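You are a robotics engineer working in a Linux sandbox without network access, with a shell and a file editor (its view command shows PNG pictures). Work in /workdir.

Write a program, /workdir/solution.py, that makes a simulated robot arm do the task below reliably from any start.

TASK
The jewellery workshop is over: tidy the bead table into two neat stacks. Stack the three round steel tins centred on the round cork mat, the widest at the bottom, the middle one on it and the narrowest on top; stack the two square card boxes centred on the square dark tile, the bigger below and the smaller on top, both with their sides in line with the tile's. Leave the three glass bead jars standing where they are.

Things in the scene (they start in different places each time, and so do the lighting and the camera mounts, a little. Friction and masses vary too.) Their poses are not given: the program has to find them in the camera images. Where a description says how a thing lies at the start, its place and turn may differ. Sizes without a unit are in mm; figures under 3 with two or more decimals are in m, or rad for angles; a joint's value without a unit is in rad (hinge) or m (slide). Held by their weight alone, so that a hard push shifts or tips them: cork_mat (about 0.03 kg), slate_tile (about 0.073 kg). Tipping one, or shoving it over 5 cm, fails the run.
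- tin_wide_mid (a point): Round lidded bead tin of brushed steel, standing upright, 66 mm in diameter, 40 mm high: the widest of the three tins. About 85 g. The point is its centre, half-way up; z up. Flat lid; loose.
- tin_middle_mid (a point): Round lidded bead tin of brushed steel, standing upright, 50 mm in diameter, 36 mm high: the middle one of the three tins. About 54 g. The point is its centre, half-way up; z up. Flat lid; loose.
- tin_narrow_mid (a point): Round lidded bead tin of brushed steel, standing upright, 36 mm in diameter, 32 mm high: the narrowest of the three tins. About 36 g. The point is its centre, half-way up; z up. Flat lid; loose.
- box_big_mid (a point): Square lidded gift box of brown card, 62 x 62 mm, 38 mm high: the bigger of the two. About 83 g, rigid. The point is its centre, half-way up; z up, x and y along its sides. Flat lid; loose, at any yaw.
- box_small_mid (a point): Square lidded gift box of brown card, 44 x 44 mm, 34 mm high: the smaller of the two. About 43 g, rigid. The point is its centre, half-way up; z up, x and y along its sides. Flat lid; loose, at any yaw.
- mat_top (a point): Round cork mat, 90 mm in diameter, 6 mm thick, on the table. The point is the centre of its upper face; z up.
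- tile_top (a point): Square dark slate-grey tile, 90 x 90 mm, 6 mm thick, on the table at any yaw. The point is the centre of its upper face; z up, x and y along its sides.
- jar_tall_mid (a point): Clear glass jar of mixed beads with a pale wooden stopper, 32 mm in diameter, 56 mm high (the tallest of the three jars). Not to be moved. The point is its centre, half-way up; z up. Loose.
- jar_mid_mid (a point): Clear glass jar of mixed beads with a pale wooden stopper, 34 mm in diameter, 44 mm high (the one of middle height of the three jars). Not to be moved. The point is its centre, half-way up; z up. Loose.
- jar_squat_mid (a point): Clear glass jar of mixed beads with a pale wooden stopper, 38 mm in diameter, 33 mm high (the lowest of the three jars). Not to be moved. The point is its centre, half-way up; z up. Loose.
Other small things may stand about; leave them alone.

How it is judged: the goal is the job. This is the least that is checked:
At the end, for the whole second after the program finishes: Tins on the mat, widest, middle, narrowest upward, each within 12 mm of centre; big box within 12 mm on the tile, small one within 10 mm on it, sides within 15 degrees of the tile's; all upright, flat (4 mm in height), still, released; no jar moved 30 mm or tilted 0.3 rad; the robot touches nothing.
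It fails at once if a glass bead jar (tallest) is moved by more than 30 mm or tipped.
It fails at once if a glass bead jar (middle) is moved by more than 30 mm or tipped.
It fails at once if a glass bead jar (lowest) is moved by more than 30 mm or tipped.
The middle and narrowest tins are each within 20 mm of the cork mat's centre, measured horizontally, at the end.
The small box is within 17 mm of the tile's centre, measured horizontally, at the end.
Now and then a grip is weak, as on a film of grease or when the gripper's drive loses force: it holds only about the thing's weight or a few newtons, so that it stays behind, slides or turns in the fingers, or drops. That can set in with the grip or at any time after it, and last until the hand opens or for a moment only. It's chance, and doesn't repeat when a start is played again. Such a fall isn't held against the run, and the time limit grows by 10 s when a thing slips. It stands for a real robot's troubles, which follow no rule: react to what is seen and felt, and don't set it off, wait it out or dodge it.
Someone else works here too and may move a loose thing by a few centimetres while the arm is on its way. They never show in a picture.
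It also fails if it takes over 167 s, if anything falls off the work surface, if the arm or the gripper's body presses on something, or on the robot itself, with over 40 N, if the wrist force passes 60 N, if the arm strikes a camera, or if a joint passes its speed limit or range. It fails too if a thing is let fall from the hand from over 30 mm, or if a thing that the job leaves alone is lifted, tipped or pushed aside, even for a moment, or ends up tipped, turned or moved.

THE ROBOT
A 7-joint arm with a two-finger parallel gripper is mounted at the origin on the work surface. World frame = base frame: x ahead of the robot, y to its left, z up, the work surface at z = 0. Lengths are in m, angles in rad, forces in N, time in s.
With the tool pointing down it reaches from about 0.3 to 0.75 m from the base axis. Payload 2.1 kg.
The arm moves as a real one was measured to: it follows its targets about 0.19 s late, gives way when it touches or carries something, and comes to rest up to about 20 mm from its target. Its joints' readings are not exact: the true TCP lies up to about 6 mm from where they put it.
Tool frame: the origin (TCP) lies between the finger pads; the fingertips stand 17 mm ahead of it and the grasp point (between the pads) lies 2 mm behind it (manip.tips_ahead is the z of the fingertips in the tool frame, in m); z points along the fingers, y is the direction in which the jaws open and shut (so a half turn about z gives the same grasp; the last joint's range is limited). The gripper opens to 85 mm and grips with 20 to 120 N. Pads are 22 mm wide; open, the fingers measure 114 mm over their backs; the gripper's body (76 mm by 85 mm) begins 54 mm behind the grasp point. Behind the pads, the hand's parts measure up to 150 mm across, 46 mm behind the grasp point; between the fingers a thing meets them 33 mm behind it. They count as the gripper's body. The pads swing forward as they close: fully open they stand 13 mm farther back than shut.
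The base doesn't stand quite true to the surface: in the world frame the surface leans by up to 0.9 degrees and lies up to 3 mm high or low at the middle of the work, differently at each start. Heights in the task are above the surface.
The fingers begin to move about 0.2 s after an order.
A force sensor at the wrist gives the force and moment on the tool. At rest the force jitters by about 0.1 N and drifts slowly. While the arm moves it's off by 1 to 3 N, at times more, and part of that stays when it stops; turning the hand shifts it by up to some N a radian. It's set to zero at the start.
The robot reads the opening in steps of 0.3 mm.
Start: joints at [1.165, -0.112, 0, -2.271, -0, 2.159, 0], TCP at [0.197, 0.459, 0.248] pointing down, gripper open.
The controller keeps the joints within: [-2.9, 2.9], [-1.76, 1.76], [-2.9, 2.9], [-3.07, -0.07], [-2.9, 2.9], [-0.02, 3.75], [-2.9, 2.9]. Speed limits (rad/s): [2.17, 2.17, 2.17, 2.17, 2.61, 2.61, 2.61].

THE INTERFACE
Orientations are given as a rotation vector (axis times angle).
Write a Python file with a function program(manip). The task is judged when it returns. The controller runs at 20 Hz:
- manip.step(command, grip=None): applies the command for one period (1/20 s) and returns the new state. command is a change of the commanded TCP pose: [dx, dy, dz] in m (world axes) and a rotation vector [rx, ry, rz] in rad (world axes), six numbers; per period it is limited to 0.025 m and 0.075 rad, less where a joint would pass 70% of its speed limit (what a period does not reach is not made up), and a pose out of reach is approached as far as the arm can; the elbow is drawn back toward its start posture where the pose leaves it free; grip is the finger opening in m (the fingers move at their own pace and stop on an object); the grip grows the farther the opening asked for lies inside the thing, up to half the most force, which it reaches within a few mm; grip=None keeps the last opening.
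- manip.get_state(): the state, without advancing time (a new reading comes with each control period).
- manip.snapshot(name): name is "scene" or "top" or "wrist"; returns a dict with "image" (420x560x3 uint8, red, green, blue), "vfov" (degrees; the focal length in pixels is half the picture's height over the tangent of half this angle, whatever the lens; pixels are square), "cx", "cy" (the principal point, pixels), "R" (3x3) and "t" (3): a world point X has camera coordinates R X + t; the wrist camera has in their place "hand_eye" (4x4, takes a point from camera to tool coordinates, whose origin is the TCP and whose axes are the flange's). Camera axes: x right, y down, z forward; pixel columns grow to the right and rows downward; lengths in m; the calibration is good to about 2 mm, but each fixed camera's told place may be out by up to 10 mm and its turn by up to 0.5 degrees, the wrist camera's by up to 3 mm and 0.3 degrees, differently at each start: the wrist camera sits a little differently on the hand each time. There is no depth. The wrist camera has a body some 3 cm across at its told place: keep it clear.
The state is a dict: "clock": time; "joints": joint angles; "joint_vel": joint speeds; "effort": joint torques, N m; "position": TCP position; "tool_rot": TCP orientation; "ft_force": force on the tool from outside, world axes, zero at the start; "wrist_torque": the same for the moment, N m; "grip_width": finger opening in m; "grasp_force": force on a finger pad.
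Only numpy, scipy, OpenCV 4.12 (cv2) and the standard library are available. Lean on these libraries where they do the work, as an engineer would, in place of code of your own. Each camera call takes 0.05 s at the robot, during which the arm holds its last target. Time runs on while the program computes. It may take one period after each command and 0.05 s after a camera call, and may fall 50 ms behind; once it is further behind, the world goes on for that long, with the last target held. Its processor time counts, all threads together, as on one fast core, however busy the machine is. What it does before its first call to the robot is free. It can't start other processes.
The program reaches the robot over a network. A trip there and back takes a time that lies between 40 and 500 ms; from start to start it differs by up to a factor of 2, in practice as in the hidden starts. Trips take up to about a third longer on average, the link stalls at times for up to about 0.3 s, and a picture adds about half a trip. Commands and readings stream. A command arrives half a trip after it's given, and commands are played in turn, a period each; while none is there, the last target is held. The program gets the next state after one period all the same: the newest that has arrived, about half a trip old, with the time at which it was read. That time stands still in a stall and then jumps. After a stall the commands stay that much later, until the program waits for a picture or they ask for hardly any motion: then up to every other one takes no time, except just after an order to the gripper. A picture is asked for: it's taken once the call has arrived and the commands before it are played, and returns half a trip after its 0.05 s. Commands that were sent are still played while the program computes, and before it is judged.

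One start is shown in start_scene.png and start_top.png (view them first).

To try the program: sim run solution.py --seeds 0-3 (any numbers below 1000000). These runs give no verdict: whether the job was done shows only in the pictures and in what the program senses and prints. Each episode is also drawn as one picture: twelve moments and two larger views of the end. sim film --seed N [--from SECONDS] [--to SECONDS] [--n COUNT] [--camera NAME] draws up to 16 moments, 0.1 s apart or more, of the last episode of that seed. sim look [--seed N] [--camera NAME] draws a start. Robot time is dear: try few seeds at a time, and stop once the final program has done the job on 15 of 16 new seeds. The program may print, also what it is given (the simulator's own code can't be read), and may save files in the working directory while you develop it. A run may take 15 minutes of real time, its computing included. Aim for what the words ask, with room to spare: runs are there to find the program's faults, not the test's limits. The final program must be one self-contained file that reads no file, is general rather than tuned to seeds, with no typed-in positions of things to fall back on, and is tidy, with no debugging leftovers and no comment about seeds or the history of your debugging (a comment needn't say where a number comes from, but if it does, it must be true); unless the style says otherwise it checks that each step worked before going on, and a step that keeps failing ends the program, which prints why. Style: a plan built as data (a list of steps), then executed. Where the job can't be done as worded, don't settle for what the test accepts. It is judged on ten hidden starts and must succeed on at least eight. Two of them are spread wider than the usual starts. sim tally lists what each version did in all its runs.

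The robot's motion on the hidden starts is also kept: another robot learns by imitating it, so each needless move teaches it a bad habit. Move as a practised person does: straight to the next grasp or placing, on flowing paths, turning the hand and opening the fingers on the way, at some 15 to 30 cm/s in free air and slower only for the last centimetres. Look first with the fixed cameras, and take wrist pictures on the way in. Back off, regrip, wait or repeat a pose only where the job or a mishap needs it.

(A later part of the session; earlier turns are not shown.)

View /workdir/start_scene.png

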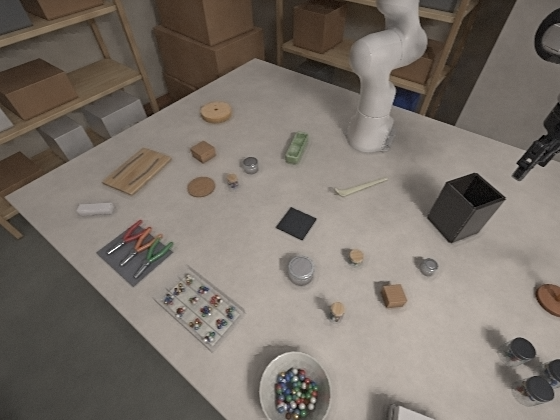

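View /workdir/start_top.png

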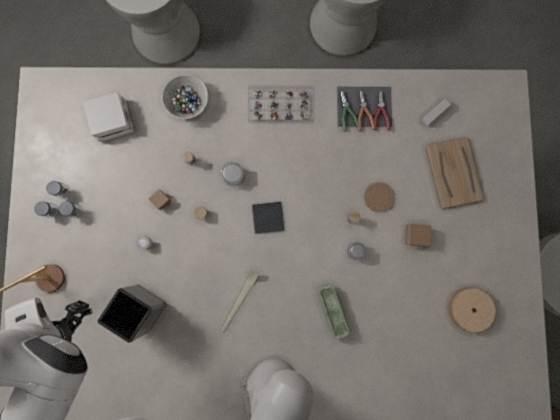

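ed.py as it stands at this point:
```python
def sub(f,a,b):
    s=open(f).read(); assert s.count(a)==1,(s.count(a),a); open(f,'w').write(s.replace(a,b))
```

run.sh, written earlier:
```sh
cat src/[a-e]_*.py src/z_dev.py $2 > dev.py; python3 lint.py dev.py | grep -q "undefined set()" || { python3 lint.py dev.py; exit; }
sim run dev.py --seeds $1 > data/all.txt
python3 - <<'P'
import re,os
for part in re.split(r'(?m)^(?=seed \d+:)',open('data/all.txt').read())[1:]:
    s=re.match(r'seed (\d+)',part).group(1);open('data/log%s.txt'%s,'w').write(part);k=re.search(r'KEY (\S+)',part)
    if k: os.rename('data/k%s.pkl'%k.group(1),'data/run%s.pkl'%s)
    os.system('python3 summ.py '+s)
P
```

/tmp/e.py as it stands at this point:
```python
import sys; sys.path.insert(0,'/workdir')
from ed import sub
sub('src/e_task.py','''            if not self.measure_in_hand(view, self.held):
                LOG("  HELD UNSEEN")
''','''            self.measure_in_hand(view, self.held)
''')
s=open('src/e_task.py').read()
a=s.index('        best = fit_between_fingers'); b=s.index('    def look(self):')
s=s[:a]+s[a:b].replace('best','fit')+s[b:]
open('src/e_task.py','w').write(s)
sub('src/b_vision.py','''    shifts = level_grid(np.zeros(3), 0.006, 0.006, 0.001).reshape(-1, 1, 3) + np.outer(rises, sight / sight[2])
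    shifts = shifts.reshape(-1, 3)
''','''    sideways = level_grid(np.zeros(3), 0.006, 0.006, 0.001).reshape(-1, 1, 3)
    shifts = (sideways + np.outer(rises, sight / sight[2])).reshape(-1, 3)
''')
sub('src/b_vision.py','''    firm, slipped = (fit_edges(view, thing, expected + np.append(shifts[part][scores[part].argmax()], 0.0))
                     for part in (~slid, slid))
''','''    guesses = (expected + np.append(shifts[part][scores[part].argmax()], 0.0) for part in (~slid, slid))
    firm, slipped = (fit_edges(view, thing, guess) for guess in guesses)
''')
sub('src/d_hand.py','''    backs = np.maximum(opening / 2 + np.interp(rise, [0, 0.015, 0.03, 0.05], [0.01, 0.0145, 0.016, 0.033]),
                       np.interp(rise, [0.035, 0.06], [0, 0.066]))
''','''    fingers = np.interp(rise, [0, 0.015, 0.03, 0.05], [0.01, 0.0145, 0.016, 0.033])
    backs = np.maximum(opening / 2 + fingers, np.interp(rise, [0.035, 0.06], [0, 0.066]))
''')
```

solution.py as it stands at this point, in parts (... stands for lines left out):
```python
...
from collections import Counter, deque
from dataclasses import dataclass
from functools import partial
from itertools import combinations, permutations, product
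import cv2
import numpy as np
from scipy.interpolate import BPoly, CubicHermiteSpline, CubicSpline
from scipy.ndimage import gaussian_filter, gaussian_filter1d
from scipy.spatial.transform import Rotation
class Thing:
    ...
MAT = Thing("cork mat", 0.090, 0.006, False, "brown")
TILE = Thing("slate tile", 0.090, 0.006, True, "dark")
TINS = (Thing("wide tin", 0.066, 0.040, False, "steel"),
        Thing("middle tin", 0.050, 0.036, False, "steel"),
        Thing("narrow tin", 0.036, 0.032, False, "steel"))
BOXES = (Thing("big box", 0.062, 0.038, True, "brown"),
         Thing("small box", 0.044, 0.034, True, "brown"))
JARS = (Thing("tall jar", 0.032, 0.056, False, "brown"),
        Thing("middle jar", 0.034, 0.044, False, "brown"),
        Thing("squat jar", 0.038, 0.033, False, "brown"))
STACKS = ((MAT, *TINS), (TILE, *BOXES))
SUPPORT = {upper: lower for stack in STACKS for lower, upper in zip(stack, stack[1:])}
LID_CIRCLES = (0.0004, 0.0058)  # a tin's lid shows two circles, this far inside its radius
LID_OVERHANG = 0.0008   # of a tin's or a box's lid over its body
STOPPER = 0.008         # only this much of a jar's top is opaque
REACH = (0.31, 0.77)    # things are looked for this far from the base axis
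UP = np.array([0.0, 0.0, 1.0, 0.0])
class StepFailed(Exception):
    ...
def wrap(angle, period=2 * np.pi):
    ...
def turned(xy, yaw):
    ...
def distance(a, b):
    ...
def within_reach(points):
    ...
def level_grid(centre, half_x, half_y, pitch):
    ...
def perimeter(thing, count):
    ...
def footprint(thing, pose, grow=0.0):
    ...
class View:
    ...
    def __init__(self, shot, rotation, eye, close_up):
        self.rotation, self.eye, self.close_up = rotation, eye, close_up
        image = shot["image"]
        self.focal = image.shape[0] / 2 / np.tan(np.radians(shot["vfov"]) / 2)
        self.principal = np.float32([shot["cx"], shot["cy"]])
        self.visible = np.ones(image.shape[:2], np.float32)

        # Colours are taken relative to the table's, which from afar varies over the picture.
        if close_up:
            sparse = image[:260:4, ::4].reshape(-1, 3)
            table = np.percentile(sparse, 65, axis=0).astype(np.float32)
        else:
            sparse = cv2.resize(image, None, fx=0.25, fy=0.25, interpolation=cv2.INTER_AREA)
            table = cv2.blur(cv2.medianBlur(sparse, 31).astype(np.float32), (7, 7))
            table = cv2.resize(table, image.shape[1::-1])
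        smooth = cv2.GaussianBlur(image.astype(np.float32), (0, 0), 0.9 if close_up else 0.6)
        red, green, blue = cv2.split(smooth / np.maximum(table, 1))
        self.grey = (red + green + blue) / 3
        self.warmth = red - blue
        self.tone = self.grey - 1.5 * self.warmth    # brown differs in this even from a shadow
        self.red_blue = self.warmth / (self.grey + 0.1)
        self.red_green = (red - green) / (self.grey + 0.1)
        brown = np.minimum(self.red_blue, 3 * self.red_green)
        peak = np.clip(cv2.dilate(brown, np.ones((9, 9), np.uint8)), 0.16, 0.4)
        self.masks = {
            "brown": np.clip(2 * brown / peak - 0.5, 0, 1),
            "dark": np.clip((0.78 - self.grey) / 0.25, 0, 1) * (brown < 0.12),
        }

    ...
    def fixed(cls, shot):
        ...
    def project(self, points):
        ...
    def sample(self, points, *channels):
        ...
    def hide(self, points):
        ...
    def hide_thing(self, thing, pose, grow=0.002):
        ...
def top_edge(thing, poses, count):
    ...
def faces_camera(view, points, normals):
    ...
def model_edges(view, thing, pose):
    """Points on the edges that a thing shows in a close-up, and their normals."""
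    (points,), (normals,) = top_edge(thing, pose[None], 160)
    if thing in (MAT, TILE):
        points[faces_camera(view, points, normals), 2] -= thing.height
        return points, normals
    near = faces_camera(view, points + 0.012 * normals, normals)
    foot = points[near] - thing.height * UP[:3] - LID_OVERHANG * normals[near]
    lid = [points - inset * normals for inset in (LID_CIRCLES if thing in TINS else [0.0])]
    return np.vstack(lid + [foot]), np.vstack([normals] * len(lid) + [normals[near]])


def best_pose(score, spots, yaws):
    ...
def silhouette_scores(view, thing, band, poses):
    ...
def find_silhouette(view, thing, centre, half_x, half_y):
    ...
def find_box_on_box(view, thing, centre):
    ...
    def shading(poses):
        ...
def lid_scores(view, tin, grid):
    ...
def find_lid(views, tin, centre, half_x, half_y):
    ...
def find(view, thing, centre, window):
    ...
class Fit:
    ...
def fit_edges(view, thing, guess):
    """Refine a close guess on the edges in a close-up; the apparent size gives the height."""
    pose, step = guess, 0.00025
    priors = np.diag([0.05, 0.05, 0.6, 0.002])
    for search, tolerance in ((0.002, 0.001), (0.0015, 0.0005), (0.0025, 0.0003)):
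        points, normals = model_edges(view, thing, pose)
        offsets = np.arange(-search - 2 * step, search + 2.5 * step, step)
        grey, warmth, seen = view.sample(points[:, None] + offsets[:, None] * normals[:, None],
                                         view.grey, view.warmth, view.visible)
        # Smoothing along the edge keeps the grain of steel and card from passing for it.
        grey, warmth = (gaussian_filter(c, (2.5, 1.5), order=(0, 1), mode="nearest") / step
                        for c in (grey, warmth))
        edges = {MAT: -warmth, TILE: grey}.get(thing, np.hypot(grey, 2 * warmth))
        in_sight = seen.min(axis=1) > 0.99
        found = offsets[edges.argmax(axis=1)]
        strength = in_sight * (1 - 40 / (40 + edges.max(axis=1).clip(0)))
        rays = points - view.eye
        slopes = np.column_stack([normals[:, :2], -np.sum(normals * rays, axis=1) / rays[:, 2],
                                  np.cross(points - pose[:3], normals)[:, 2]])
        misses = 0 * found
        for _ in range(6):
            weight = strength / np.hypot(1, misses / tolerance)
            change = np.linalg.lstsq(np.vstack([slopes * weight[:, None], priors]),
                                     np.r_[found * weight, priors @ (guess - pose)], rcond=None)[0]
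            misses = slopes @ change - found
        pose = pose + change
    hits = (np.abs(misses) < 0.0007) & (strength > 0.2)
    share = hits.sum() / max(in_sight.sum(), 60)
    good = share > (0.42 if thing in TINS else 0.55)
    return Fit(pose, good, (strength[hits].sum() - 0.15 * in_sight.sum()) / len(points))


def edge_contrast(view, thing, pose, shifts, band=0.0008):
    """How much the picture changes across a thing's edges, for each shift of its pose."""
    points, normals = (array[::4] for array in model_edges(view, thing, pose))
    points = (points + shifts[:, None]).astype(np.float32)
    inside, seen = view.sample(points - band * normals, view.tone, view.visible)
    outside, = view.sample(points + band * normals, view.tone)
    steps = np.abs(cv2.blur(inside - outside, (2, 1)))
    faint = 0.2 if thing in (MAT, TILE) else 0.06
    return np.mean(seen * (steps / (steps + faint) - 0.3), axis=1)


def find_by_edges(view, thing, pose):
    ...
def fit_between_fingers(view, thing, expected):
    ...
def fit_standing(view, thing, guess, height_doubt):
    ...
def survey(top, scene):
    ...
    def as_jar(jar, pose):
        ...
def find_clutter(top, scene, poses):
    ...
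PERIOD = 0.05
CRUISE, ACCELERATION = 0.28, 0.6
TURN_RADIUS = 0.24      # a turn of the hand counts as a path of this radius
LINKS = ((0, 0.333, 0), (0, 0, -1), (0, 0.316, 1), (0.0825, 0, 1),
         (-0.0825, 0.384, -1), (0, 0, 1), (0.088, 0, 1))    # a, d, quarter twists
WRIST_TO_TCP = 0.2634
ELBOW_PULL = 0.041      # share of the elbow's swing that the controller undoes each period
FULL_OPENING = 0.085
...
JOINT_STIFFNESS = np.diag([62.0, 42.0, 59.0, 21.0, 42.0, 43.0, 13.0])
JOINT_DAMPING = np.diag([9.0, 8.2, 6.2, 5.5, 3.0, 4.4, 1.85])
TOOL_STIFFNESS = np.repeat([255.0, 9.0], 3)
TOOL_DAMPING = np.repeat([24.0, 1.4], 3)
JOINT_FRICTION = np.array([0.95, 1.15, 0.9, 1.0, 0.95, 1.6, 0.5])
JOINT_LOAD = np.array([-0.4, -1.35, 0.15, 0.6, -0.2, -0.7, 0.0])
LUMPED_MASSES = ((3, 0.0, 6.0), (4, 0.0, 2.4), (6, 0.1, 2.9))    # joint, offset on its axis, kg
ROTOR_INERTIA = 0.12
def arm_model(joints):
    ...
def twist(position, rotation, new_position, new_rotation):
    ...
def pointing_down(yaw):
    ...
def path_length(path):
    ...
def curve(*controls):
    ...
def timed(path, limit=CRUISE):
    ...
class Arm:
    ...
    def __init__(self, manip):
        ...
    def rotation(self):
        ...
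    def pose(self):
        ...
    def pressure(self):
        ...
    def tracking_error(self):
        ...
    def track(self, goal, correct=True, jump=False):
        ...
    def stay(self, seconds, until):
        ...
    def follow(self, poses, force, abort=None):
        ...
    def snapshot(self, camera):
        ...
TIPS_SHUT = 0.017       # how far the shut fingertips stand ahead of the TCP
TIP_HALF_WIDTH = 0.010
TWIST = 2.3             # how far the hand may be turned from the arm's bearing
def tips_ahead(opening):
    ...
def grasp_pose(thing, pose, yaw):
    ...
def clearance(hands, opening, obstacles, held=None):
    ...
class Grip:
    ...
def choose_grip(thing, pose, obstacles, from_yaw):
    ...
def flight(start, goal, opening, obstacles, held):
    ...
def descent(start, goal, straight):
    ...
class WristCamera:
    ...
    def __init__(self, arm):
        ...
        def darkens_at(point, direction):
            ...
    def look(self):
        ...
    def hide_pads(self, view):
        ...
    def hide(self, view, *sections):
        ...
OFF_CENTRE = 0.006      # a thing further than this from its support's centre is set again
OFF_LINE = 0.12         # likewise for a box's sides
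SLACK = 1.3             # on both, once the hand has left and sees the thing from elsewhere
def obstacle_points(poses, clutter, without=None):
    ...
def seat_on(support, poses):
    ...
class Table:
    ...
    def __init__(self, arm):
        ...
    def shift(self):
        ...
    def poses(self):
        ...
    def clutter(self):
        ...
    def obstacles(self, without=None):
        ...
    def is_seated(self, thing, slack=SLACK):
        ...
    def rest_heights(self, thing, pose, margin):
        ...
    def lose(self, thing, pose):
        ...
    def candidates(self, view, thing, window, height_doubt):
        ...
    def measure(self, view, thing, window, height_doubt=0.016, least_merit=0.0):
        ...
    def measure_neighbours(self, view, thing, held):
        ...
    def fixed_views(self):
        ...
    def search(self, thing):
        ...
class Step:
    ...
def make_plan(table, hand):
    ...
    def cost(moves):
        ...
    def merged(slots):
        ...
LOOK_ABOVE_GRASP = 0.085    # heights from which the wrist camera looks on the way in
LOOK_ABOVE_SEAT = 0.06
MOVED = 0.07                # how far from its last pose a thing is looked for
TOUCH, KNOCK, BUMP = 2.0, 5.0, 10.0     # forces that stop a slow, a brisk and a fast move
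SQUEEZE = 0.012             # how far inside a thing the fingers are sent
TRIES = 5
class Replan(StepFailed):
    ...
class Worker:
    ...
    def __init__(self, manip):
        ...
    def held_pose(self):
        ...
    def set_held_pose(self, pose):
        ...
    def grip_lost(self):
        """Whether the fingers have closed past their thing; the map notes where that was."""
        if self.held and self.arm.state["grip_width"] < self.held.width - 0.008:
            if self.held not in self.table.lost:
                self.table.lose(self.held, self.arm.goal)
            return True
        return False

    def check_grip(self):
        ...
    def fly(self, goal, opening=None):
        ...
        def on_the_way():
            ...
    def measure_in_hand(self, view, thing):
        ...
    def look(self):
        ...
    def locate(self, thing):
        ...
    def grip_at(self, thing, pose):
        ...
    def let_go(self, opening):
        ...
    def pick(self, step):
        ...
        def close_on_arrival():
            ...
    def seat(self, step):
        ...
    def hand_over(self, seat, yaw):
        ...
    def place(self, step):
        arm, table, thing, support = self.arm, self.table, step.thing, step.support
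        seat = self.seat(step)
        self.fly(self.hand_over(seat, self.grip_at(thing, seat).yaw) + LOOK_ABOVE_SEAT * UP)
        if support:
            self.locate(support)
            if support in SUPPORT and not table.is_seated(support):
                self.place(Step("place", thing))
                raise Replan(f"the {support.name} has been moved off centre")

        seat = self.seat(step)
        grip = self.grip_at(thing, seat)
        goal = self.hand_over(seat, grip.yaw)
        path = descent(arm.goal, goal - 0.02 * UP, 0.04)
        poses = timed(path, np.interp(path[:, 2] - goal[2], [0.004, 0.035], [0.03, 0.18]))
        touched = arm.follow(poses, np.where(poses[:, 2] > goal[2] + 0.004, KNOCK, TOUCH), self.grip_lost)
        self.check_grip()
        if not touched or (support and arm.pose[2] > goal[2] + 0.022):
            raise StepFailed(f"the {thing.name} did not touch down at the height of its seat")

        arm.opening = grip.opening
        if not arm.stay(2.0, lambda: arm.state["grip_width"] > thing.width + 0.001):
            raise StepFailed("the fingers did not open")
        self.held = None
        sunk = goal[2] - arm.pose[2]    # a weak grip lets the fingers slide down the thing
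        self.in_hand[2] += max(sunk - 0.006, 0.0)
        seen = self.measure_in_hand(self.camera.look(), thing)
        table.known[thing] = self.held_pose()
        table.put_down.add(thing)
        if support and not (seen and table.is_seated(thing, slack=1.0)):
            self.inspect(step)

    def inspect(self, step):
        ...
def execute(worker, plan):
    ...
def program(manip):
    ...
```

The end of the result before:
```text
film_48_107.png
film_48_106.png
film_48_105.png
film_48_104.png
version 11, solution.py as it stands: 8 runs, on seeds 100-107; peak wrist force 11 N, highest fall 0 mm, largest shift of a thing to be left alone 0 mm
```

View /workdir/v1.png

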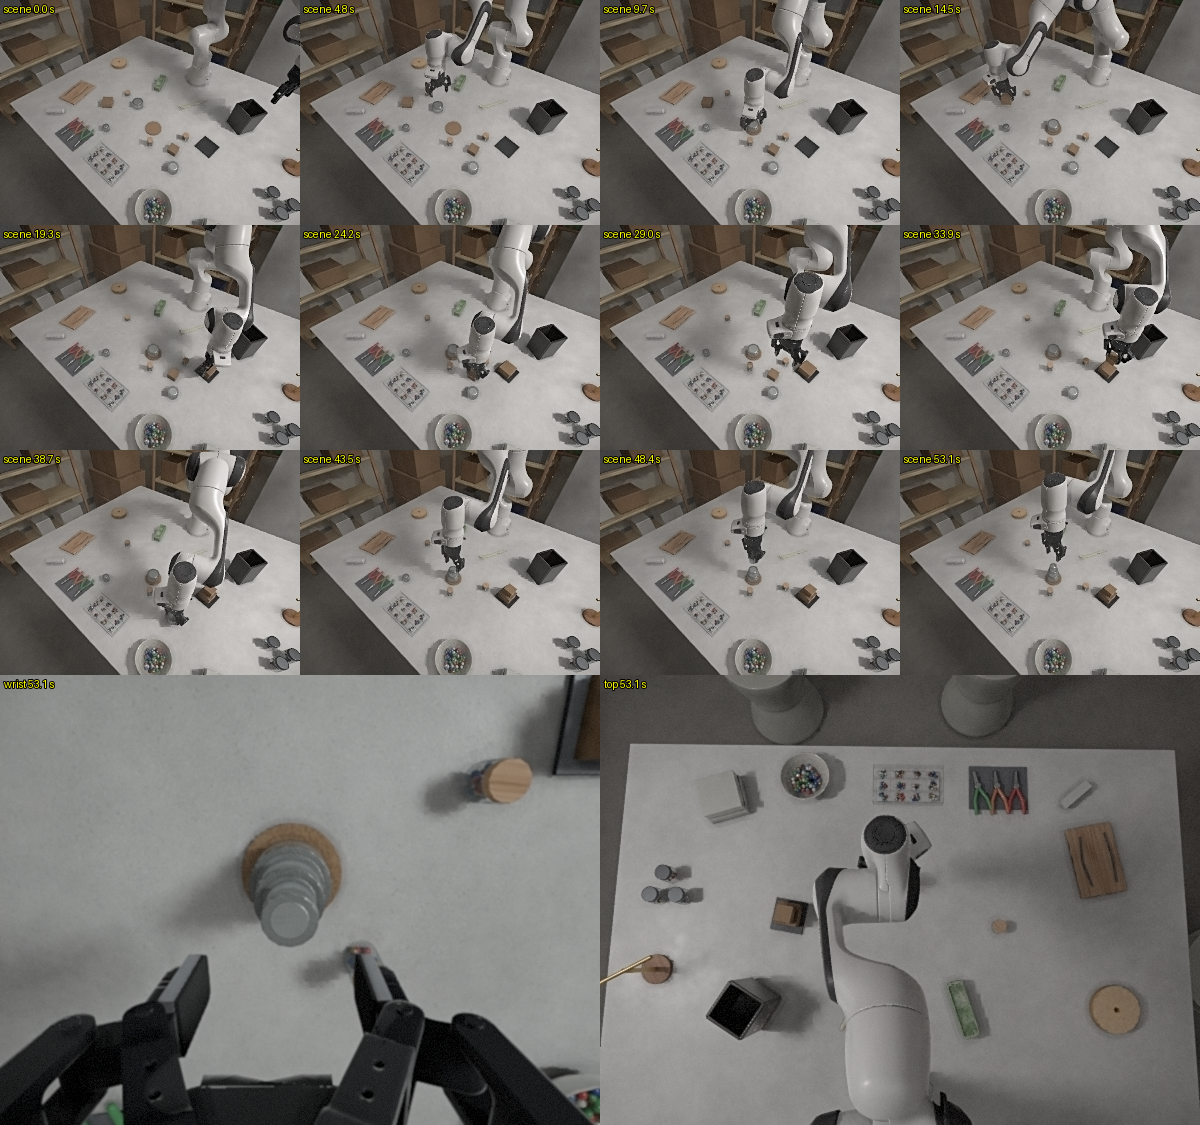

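```bash
cd /workdir; sim film --seed 105 --from 23.6 --to 29.6 --n 16 --camera wrist; cp pics/$(ls -t pics|head -1) v1.png
```

View /workdir/v1.png

```text
picture: /workdir/pics/part_0_105.png
```

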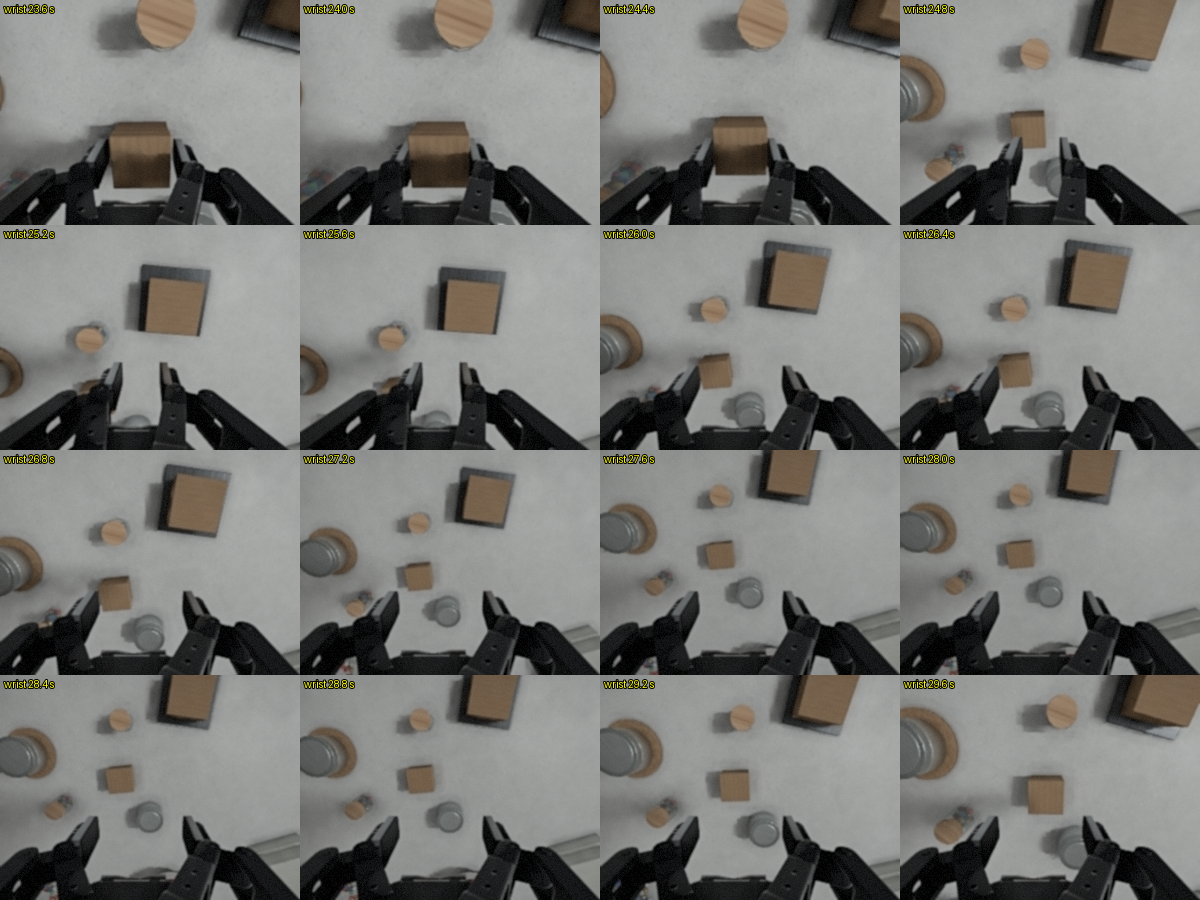

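```bash
cd /workdir; cat inj.py; cat show.py; cat summ.py
```

```text

_p2=program
def program(manip):
    S=dict(n=0,was=False,k=0,left=0,shots=0,ks=0)
    MODE=[{1:('t',3),4:('t',20),7:('s',6)},{2:('s',2),4:('t',8),6:('t',30)},{1:('t',22),4:('s',5),6:('t',2)}][int(manip.snapshot('top')['t'][2]*1e5%3)]
    class M:
        get_state=staticmethod(manip.get_state)
        def snapshot(s,n): S['shots']+=1;S['ks']=0; return manip.snapshot(n)
        def step(s,c,g=None):
            st=manip.get_state();on=st['grasp_force']>15
            if on and not S['was']: S.update(n=S['n']+1,k=0,shots=0,w=st['grip_width'])
            S['was']=on;S['k']+=1;S['ks']+=1;m=MODE.get(S['n'])
            if on and m and (m[0]=='t' and S['k']==m[1] or m[0]=='s' and S['shots']==1 and S['ks']==m[1]): S['left']=4;print('INJECT Trying',m,st['clock'],st['position'].round(3))
            if S['left']: S['left']-=1;g=S['w']+.004
            return manip.step(c,g)
    _p2(M())
import pickle,sys,glob
exec(''.join(open(f).read() for f in sorted(glob.glob('src/[a-b]_*.py'))))
TH={t.name:t for t in (MAT,TILE,*TINS,*BOXES,*JARS)}
rec=pickle.load(open('data/run%s.pkl'%sys.argv[1],'rb'));ims=[];t=0
for r in rec:
    if r[0] in('step','state'): t=r[1]['clock']
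    if r[0]=='shot': shot=r[1];ims.append(shot['image'][...,::-1].copy());first=True;cv2.putText(ims[-1],'%d: %.1f'%(len(ims)-4,t),(40,20),0,.6,(0,0,255))
    if r[0]=='fit':
        d=r[1];v=View(shot,d['R'],d['eye'],True)
        if first: ims[-1][cv2.Canny(d['visible'].astype('u1')*255,50,100)>0]=(255,100,0);first=False
        for u in v.project(model_edges(v,TH[d['name']],d['pose'])[0]): cv2.circle(ims[-1],tuple(int(round(x)) for x in u),0,(0,255,0) if d['fit']>.45 else (0,0,255),-1)
ims=ims[3:]
if len(sys.argv)>2: ims=eval('ims[%s]'%sys.argv[2])
while len(ims)%4: ims.append(ims[0]*0)
cv2.imwrite('v0.png',np.vstack([np.hstack([m[:,30:500] for m in ims[i:i+4]]) for i in range(0,len(ims),4)]))
import sys,re,pickle,numpy as np
s=sys.argv[1];L=open('data/log%s.txt'%s).read().split('\n')
for l in L:
    if re.search(r'^seed \d+:|peaks|Trying|mishap|Stopped|built|UNSEEN|Error|Trace|False|nextlid',l): print(re.sub(r'\(forces.*?\)|slate tile .*jar ....','',l).strip())
num=lambda l:[float(x) for x in re.search(r'\[(.*?)\]',l).group(1).split()]
print('  result',[round(float(np.hypot(*num(l))),1) for l in L if 'RESULT' in l],'downz',[num(l)[2] for l in L if ' down ' in l and '[' in l],'closed',[round(float(np.hypot(*num(l)[:2])),1) for l in L if ' closed ' in l],'room',[round(float(l.split()[-1])*1e3) for l in L if ' grip ' in l and 'room' in l])
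print('  unseen',[l.strip() for l in L if ' look ' in l and '(1,' not in l])
```

```bash
cd /workdir; sed -e "s/^    MODE=.*/    MODE={3:('t',1)}/" -e "s/S\['left'\]=4/S['left']=8/" -e "s/S\['w'\]+.004/S['w']+.002/" inj.py > inj2.py; bash run.sh 105 inj2.py; grep -A28 INJECT data/log105.txt
```

```text
Both stacks are built.
seed 105: ran (54.17 s, 0.91 s of it while the program computed)
peaks : {'wrist_N': 8.99, 'joint_speed': 0.5}; upsets: ['tin_wide was moved 29 mm at 3.5 s']
| lid 0.79 | lid 0.61 | lid 0.54 | nextlid 0.27 | handeye [0.9 2.5 1.8]
INJECT Trying ('t', 1) 24.55 [0.585 0.185 0.027]
Carrying on after a mishap: the small box slipped from the fingers.
Carrying on after a mishap: the small box is not standing where it was expected.
Both stacks are built.
  result [1.8, 10.8, 1.8, 0.9, 2.0] downz [-1.3, 0.1, 0.6, 0.6, 2.6] closed [1.0, 0.8, 0.4, 1.0, 1.7, 0.9] room [100, 61, 37, 37, 90, 35]
  unseen ['look small box [(0, 0.12), (0, 0.13), (0, 0.19), (0, 0.14), (0, -0.02), (0, -0.12)]']
    INJECT Trying ('t', 1) 24.55 [0.585 0.185 0.027]
    Carrying on after a mishap: the small box slipped from the fingers.
    25.8 pick small box
      look small box [(1, 0.31), (1, 0.23), (1, 0.31), (0, -0.05), (0, -0.12)]
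      look small box [(0, 0.12), (0, 0.13), (0, 0.19), (0, 0.14), (0, -0.02), (0, -0.12)]
    Carrying on after a mishap: the small box is not standing where it was expected.
    29.1 pick small box
      look small box [(1, 0.63), (1, 0.34), (0, 0.03), (1, 0.63)]
        saw small box [584.6 184.5  -0.1   2.3] [ 0.6  3.  -1.9]
      look middle tin [(1, 0.13)]
        saw middle tin [659.6 231.7   5.8  -0. ] [-2.7 -0.2  3.5]
        saw middle jar [487.8 195.7   1.7   0. ] [-0.5  0.5  0. ]
      grip 0.04 0.070 room 0.0366
      closed [ 0.6 -0.8 -0.2  2.5] 0.0430 61.2
    32.2 place small box
      held [ -0.6   0.  -26.2   0. ] [-0.9 -0.1  1.1 -3.6] True 0.47
      look big box [(1, 0.31), (1, 0.32)]
        saw big box [457.1 301.8   6.9  78.6] [-1.  -3.   1.2]
      down True [-0.9  0.7  0.6  1.7] room 0.1000
      held [ -1.4  -0.1 -25.1  -3.6] [-0.2  0.3 -0.1 -4.6] True 0.63
      RESULT True [-1.4  1.1]
    35.9 pick middle tin
      look middle tin [(1, 0.37)]
        saw middle tin [661.5 232.6   1.4   0. ] [ 1.9  0.9 -4.4]
      grip -0.20 0.076 room 0.0904
      closed [ 0.6 -1.6  0.3 -1.2] 0.0481 62.6
    39.2 place middle tin
      held [ -0.9   0.  -26.4   0. ] [-0.1 -0.1  0.1 -0. ] True 0.44
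      look wide tin [(1, 0.2)]
```

```bash
cd /workdir; grep -B32 INJECT data/log105.txt; python3 show.py 105 3:11
```

View /workdir/v0.png

```text
      look cork mat [(1, 0.26), (1, 0.26)]
        saw cork mat [536.8  22.4   3.1   0. ] [ 5.  -5.1  3.1]
      down True [-0.   0.2 -1.3 -3.1] room 0.0513
      held [ -1.5   0.1 -20.5   0. ] [ 1.3 -0.5 -1.  -0. ] True 0.30
      RESULT True [1.1 1.4]
    9.7 pick big box
      look big box [(1, 0.6)]
        saw big box [ 569.3 -314.3    1.2   35.2] [-0.5 -3.7 -1.9]
        saw squat jar [ 429.1 -274.9    0.     0. ] [-0.5  3.5  0. ]
      grip 0.61 0.085 room 0.0608
      closed [0.2 0.8 0.4 3.8] 0.0610 64.9
    13.9 place big box
      held [ -0.6   0.  -24.6   0. ] [ 1.1 -0.   1.5  1.6] True 0.40
      look slate tile [(1, 0.22), (1, 0.23)]
        saw slate tile [454.3 301.7   1.7  78.6] [-1.3 -0.8 -0.4]
        saw middle jar [486.8 195.2   1.7   0. ] [-2.   4.5  0. ]
      down True [0.3 0.4 0.1 1. ] room 0.0682
      held [  0.5  -0.  -23.1   1.6] [-11.    0.3  -0.7  -0.1] True 0.50
      RESULT True [  0.1 -10.8]
      look big box [(1, 0.63), (0, 0.18)]
        saw big box [458.1 304.7   5.8  78.9] [ 3.7 13.8 -1.2]
        saw middle jar [488.8 197.2   1.7   0. ] [2. 2. 0.]
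    20.6 pick small box
      look small box [(1, 0.63)]
        saw small box [584.8 184.3  -0.1   2.5] [ 0.   4.1 -1.8]
      look middle tin [(1, 0.14)]
        saw middle tin [662.2 232.    2.3  -0. ] [-0.6 -2.1  0.8]
        saw tall jar [628.4  73.3   1.7   0. ] [2.5 3.5 0. ]
        saw middle jar [488.3 195.2   1.7   0. ] [-0.5 -2.   0. ]
      grip 0.04 0.070 room 0.0366
      closed [ 0.1  0.4  0.5 -0.3] 0.0430 60.9
    24.6 place small box
    INJECT Trying ('t', 1) 24.55 [0.585 0.185 0.027]
```

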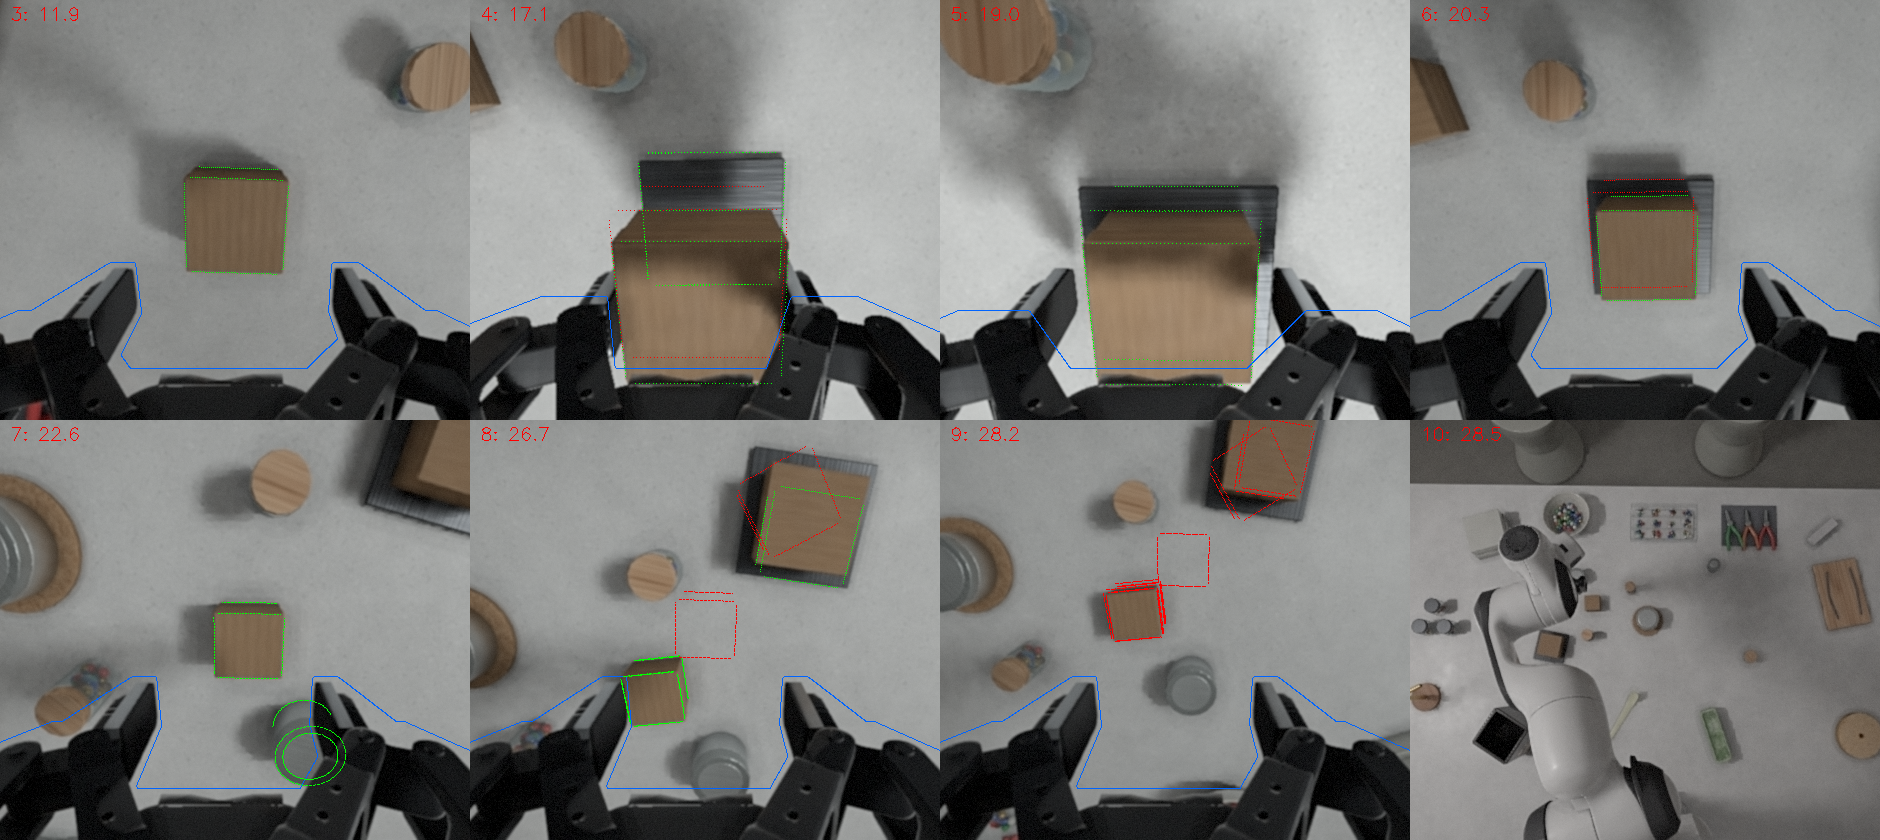

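```bash
cd /workdir; cat > dbg.py <<'P'
import pickle,sys,glob
def LOG(*a): pass
exec(''.join(open(f).read() for f in sorted(glob.glob('src/[a-b]_*.py'))))
np.set_printoptions(suppress=True,precision=1)
TH={t.name:t for t in (MAT,TILE,*TINS,*BOXES,*JARS)}
def fits(seed):
    rec=pickle.load(open('data/run%s.pkl'%seed,'rb'));n=-4
    for r in rec:
        if r[0]=='shot': shot=r[1];n+=1
        if r[0]=='fit':
            d=r[1];yield n,shot,d
def view(shot,d):
    v=View(shot,d['R'],d['eye'],True);v.visible=d['visible'].astype('f4');return v
def crop(shot,v,t,poses,half=60):
    c=v.project(poses[0][:3]+[0,0,t.height/2]).astype(int);k=480/(2*half)
    M=np.array([[k,0,-(c[0]-half)*k],[0,k,-(c[1]-half)*k]]);im=cv2.warpAffine((shot['image'][...,::-1]*(.6+.4*v.visible[...,None])).astype('u1'),M,(480,480))
    for p,col in zip(poses,[(0,0,255),(0,255,0),(255,0,0)]):
        for u in v.project(model_edges(v,t,p)[0]): cv2.circle(im,tuple(int(round(x)) for x in M@[*u,1]),1,col,-1)
    return im
S=np.array([1e3,1e3,1e3,57.3])
if __name__=='__main__':
  ims=[]
  for n,shot,d in fits(105):
    if n in(4,8,9):
        print(n,d['name'],d['guess']*S,d['pose']*S,d['fit'],round(d['support'],2))
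        if (n==4 and d['name']=='slate tile') or (n>4 and d['pose'][0]>.56): ims.append(crop(shot,view(shot,d),TH[d['name']],[d['guess'],d['pose']],100 if n==4 else 50))
  while len(ims)%4: ims.append(ims[0]*0)
  cv2.imwrite('v0.png',np.vstack([np.hstack(ims[i:i+4]) for i in range(0,len(ims),4)]))
P
python3 dbg.py
```

View /workdir/v0.png

```text
4 big box [456.4 303.2  67.3  78.2] [456.4 303.3  67.3  78.3] 1.0 0.4
4 big box [454.5 294.3  62.8  78.2] [455.1 292.7  64.7  78.2] 0.0 0.16
4 slate tile [455.1 299.5   2.2  75. ] [454.3 301.6   1.7  78.5] 1.0 0.22
4 slate tile [454.6 301.5   2.2  78.4] [454.3 301.7   1.7  78.6] 1.0 0.23
8 small box [583.6 183.6   1.7   3.4] [584.7 183.2  -0.    2.8] 1.0 0.31
8 small box [582.8 184.    3.7   3.4] [583.4 183.5   2.1   2.9] 1.0 0.23
8 small box [466.5 288.4  59.8  78.4] [466.  288.9  62.   78.3] 1.0 0.31
8 small box [446.  283.1  39.8  33.8] [447.7 282.7  39.7  24.5] 0.0 -0.05
8 small box [530.1 228.1   1.7  -3.1] [529.1 228.4   1.7  -5.4] 0.0 -0.12
9 small box [580.4 184.2   9.7   3.4] [581.1 186.3   9.8   2.4] 0.0 0.12
9 small box [580.  184.4  11.7   3.4] [580.4 186.9  12.    2.5] 0.0 0.13
9 small box [576.8 188.4  30.3   3.4] [575.1 189.5  28.5   2.5] 0.0 0.19
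9 small box [467.  299.5  39.8  78.4] [467.4 300.7  39.7  78.7] 0.0 0.14
9 small box [479.2 280.3  47.8  33.8] [478.6 284.5  47.7  27.5] 0.0 -0.02
9 small box [538.1 228.1   1.7  -3.1] [537.  231.4   1.7  -3.5] 0.0 -0.12
```

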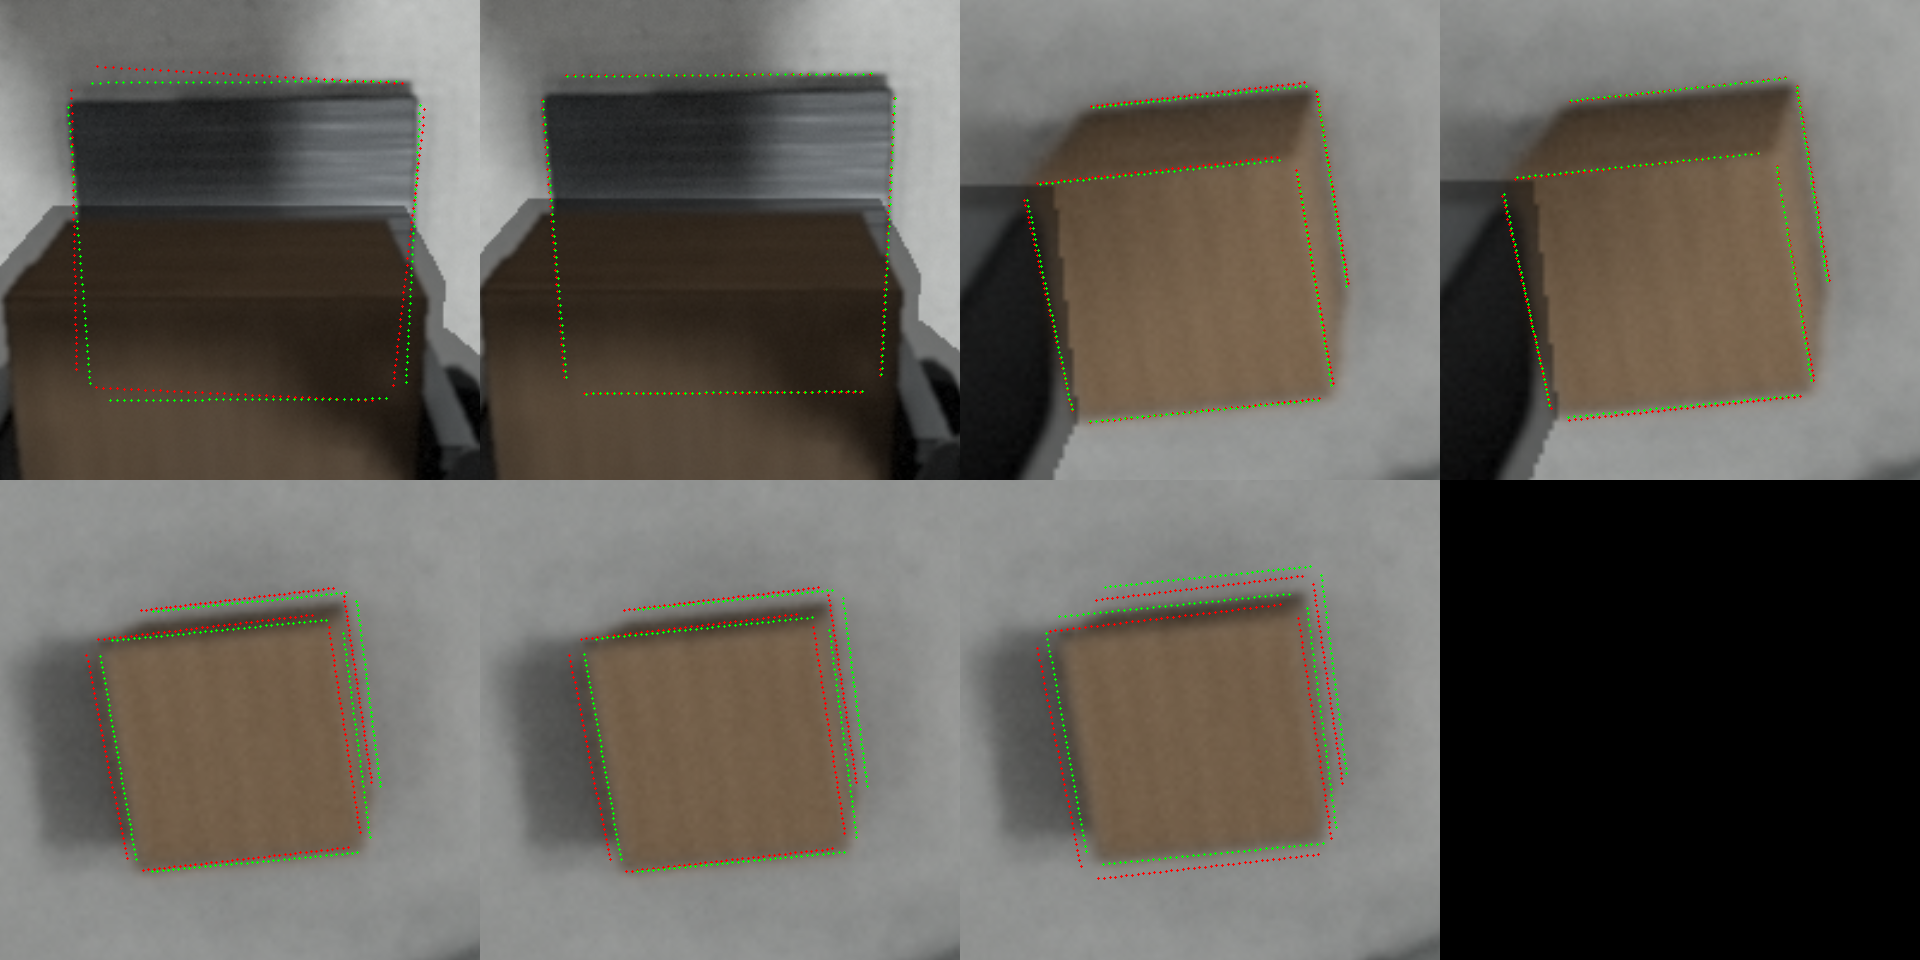

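```bash
cd /workdir; cp -r src src_v11; cp solution.py solution_v11.bak
cat > reg.py <<'P'
import sys,pickle,glob,re
from dbg import *
out={}
for f in sorted(glob.glob('data/run*.pkl')):
    s=re.search(r'run(\d+)',f).group(1)
    try: L=list(fits(s))
    except Exception as e: print(s,e);continue
    for i,(n,shot,d) in enumerate(L):
        t=TH[d['name']]
        if not t.square or 'visible' not in d: continue
        v=view(shot,d);dist=v.eye[2]-d['guess'][2]-t.height
        inhand=dist<0.125 and t is not TILE
        r=fit_edges(v,t,d['guess']) if inhand else fit_standing(v,t,d['guess'],0.016)
        out[s,n,i]=(t.name,inhand,r.pose,r.good,r.merit,dist)
pickle.dump(out,open(sys.argv[1],'wb'));print(len(out))
P
python3 reg.py /tmp/old.pkl
cat > /tmp/e.py <<'P'
import sys; sys.path.insert(0,'/workdir')
from ed import sub
f='src/b_vision.py'
sub(f,'''    near = faces_camera(view, points + 0.012 * normals, normals)
    foot = points[near] - thing.height * UP[:3] - LID_OVERHANG * normals[near]
    lid = [points - inset * normals for inset in (LID_CIRCLES if thing in TINS else [0.0])]
    return np.vstack(lid + [foot]), np.vstack([normals] * len(lid) + [normals[near]])
''','''    foot = points - thing.height * UP[:3] - LID_OVERHANG * normals
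    if thing in TINS:
        edges = [(points - inset * normals, slice(None)) for inset in LID_CIRCLES]
        edges.append((foot, faces_camera(view, points + 0.012 * normals, normals)))
    else:   # the two edges of a side that is seen as a sliver blur into one
        rays = view.eye - foot
        side = thing.height * np.sum(rays * normals, axis=1) / rays[:, 2] - LID_OVERHANG
        edges = [(points, (side <= 0) | (side > 0.005)), (foot, side > 0)]
    return (np.vstack([edge[shown] for edge, shown in edges]),
            np.vstack([normals[shown] for _, shown in edges]))
''')
sub(f,'''    hits = (np.abs(misses) < 0.0007) & (strength > 0.2)
''','''    hits = (np.abs(misses) < 0.0007) & (strength > 0.2)
    if thing in BOXES:
        hits &= view.sample((points - 0.003 * normals)[None], view.red_blue)[0][0] > 0.08
''')
sub(f,'''    inside, seen = view.sample(points - band * normals, view.tone, view.visible)
    outside, = view.sample(points + band * normals, view.tone)
    steps = np.abs(cv2.blur(inside - outside, (2, 1)))
    faint = 0.2 if thing in (MAT, TILE) else 0.06
''','''    tone = view.log_grey if thing is TILE else view.tone    # as a ratio, slate outdoes its shadow
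    inside, seen = view.sample(points - band * normals, tone, view.visible)
    outside, = view.sample(points + band * normals, tone)
    steps = np.abs(cv2.blur(inside - outside, (2, 1)))
    faint = {MAT: 0.2, TILE: 0.4}.get(thing, 0.06)
''')
sub(f,'''        self.warmth = red - blue
''','''        self.log_grey = np.log(self.grey + 0.1)
        self.warmth = red - blue
''')
sub('src/e_task.py','self.table.lose(self.held, self.arm.goal)','self.table.lose(self.held, self.arm.pose)')
sub('src/e_task.py','''        touched = arm.follow(poses, np.where(poses[:, 2] > goal[2] + 0.004, KNOCK, TOUCH), self.grip_lost)
''','''        forces = np.where(poses[:, 2] > goal[2] + 0.004, KNOCK, TOUCH)
        touched = arm.follow(poses, forces, self.grip_lost)
''')
P
python3 /tmp/e.py; python3 reg.py /tmp/new.pkl
cat > cmp.py <<'P'
import pickle,numpy as np
a=pickle.load(open('/tmp/old.pkl','rb'));b=pickle.load(open('/tmp/new.pkl','rb'))
for k in a:
    x,y=a[k],b[k];d=(y[2]-x[2])*[1e3,1e3,1e3,57.3]
    if (x[3] or y[3]) and (np.abs(d[:2]).max()>1 or abs(d[2])>2.5 or x[3]!=y[3] or abs(x[4]-y[4])>.07): print(k,x[0],'H' if x[1] else ' ','%.2f'%x[5],int(x[3]),'%.2f'%x[4],'->',int(y[3]),'%.2f'%y[4],d.round(1),'z %.0f'%(y[2][2]*1e3))
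P
python3 cmp.py
```

```text
316
316
('1', 1, 4) slate tile   0.21 1 0.28 -> 1 0.21 [  3.4   0.3 -11.3  -0. ] z -2
('1', 8, 36) small box H 0.11 1 0.33 -> 1 0.26 [0. 0. 0. 0.] z 43
('10', 7, 15) slate tile   0.21 1 0.29 -> 1 0.30 [ 1.   1.7 -7.9  0.1] z 0
('10', 7, 16) slate tile   0.21 1 0.29 -> 1 0.30 [ 1.   1.7 -7.8  0.1] z 0
('10', 9, 20) small box   0.20 1 0.40 -> 1 0.47 [ 0.  -0.  -0.  -0.1] z 2
('10', 9, 21) small box   0.20 1 0.38 -> 1 0.46 [ 0. -0. -0. -0.] z 2
('105', 4, 10) slate tile   0.21 1 0.22 -> 1 0.17 [-1.2  3.1  0.3  3.6] z 2
('105', 4, 11) slate tile   0.21 1 0.23 -> 1 0.17 [-1.3  3.   0.2  3.7] z 2
('105', 5, 13) big box H 0.11 1 0.50 -> 1 0.31 [0. 0. 0. 0.] z 7
('105', 6, 15) big box   0.19 1 0.30 -> 0 0.20 [0. 0. 0. 0.] z 22
('105', 8, 20) small box   0.18 1 0.36 -> 0 0.20 [ 1.7  3.2 -8.   0.2] z 66
('105', 9, 23) small box   0.29 0 0.20 -> 1 0.47 [  4.3  -3.2 -11.   -0.1] z 3
('105', 9, 26) small box   0.26 0 0.14 -> 1 0.27 [ 0.3 -2.4  8.1 -0.1] z 48
('12', 7, 17) big box   0.21 1 0.23 -> 0 0.06 [0. 0. 0. 0.] z 15
('20', 6, 11) small box   0.23 1 0.32 -> 1 0.42 [-0.   0.  -0.2  0.5] z 2
('20', 7, 13) slate tile   0.20 1 0.23 -> 1 0.21 [0.9 4.1 0.3 0.9] z -2
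('20', 8, 14) big box H 0.10 1 0.32 -> 0 0.17 [0. 0. 0. 0.] z 3
('20', 9, 16) big box   0.19 1 0.28 -> 0 0.13 [0. 0. 0. 0.] z 19
('22', 10, 18) small box   0.26 1 0.18 -> 0 0.15 [ 0.7  0.2 -0.1 -0.4] z 0
('22', 13, 22) big box   0.21 1 0.20 -> 0 0.06 [0. 0. 0. 0.] z 16
('24', 4, 11) slate tile   0.20 1 0.28 -> 1 0.23 [ 0.8  0.3 -3.3  0. ] z 3
('24', 4, 12) slate tile   0.20 1 0.28 -> 1 0.23 [ 0.8  0.3 -3.3  0. ] z 3
('25', 1, 3) big box   0.22 1 0.23 -> 0 0.25 [-0.   0.1  0.1 -0.1] z 15
('25', 1, 4) big box   0.23 0 0.20 -> 1 0.29 [ 2.6 -2.1  0.1  0.1] z 17
('25', 2, 7) big box   0.28 1 0.31 -> 0 0.27 [0. 0. 0. 0.] z 19
('26', 9, 26) big box   0.17 1 0.14 -> 0 0.13 [0. 0. 0. 0.] z 46
('28', 8, 20) small box   0.23 1 0.60 -> 1 0.62 [-0.  -0.7 -2.9 -0.3] z 2
('28', 8, 24) small box   0.18 0 -0.02 -> 1 0.29 [  1.7  -7.9  12.4 -15.7] z 79
('29', 2, 5) slate tile   0.20 1 0.22 -> 1 0.20 [-0.6 -0.6 -2.8 -0. ] z 2
('29', 2, 6) slate tile   0.20 1 0.22 -> 1 0.20 [-0.6 -0.6 -2.9 -0. ] z 2
('4', 0, 1) big box   0.19 1 0.31 -> 1 0.40 [-0. -0.  0. -0.] z 2
```

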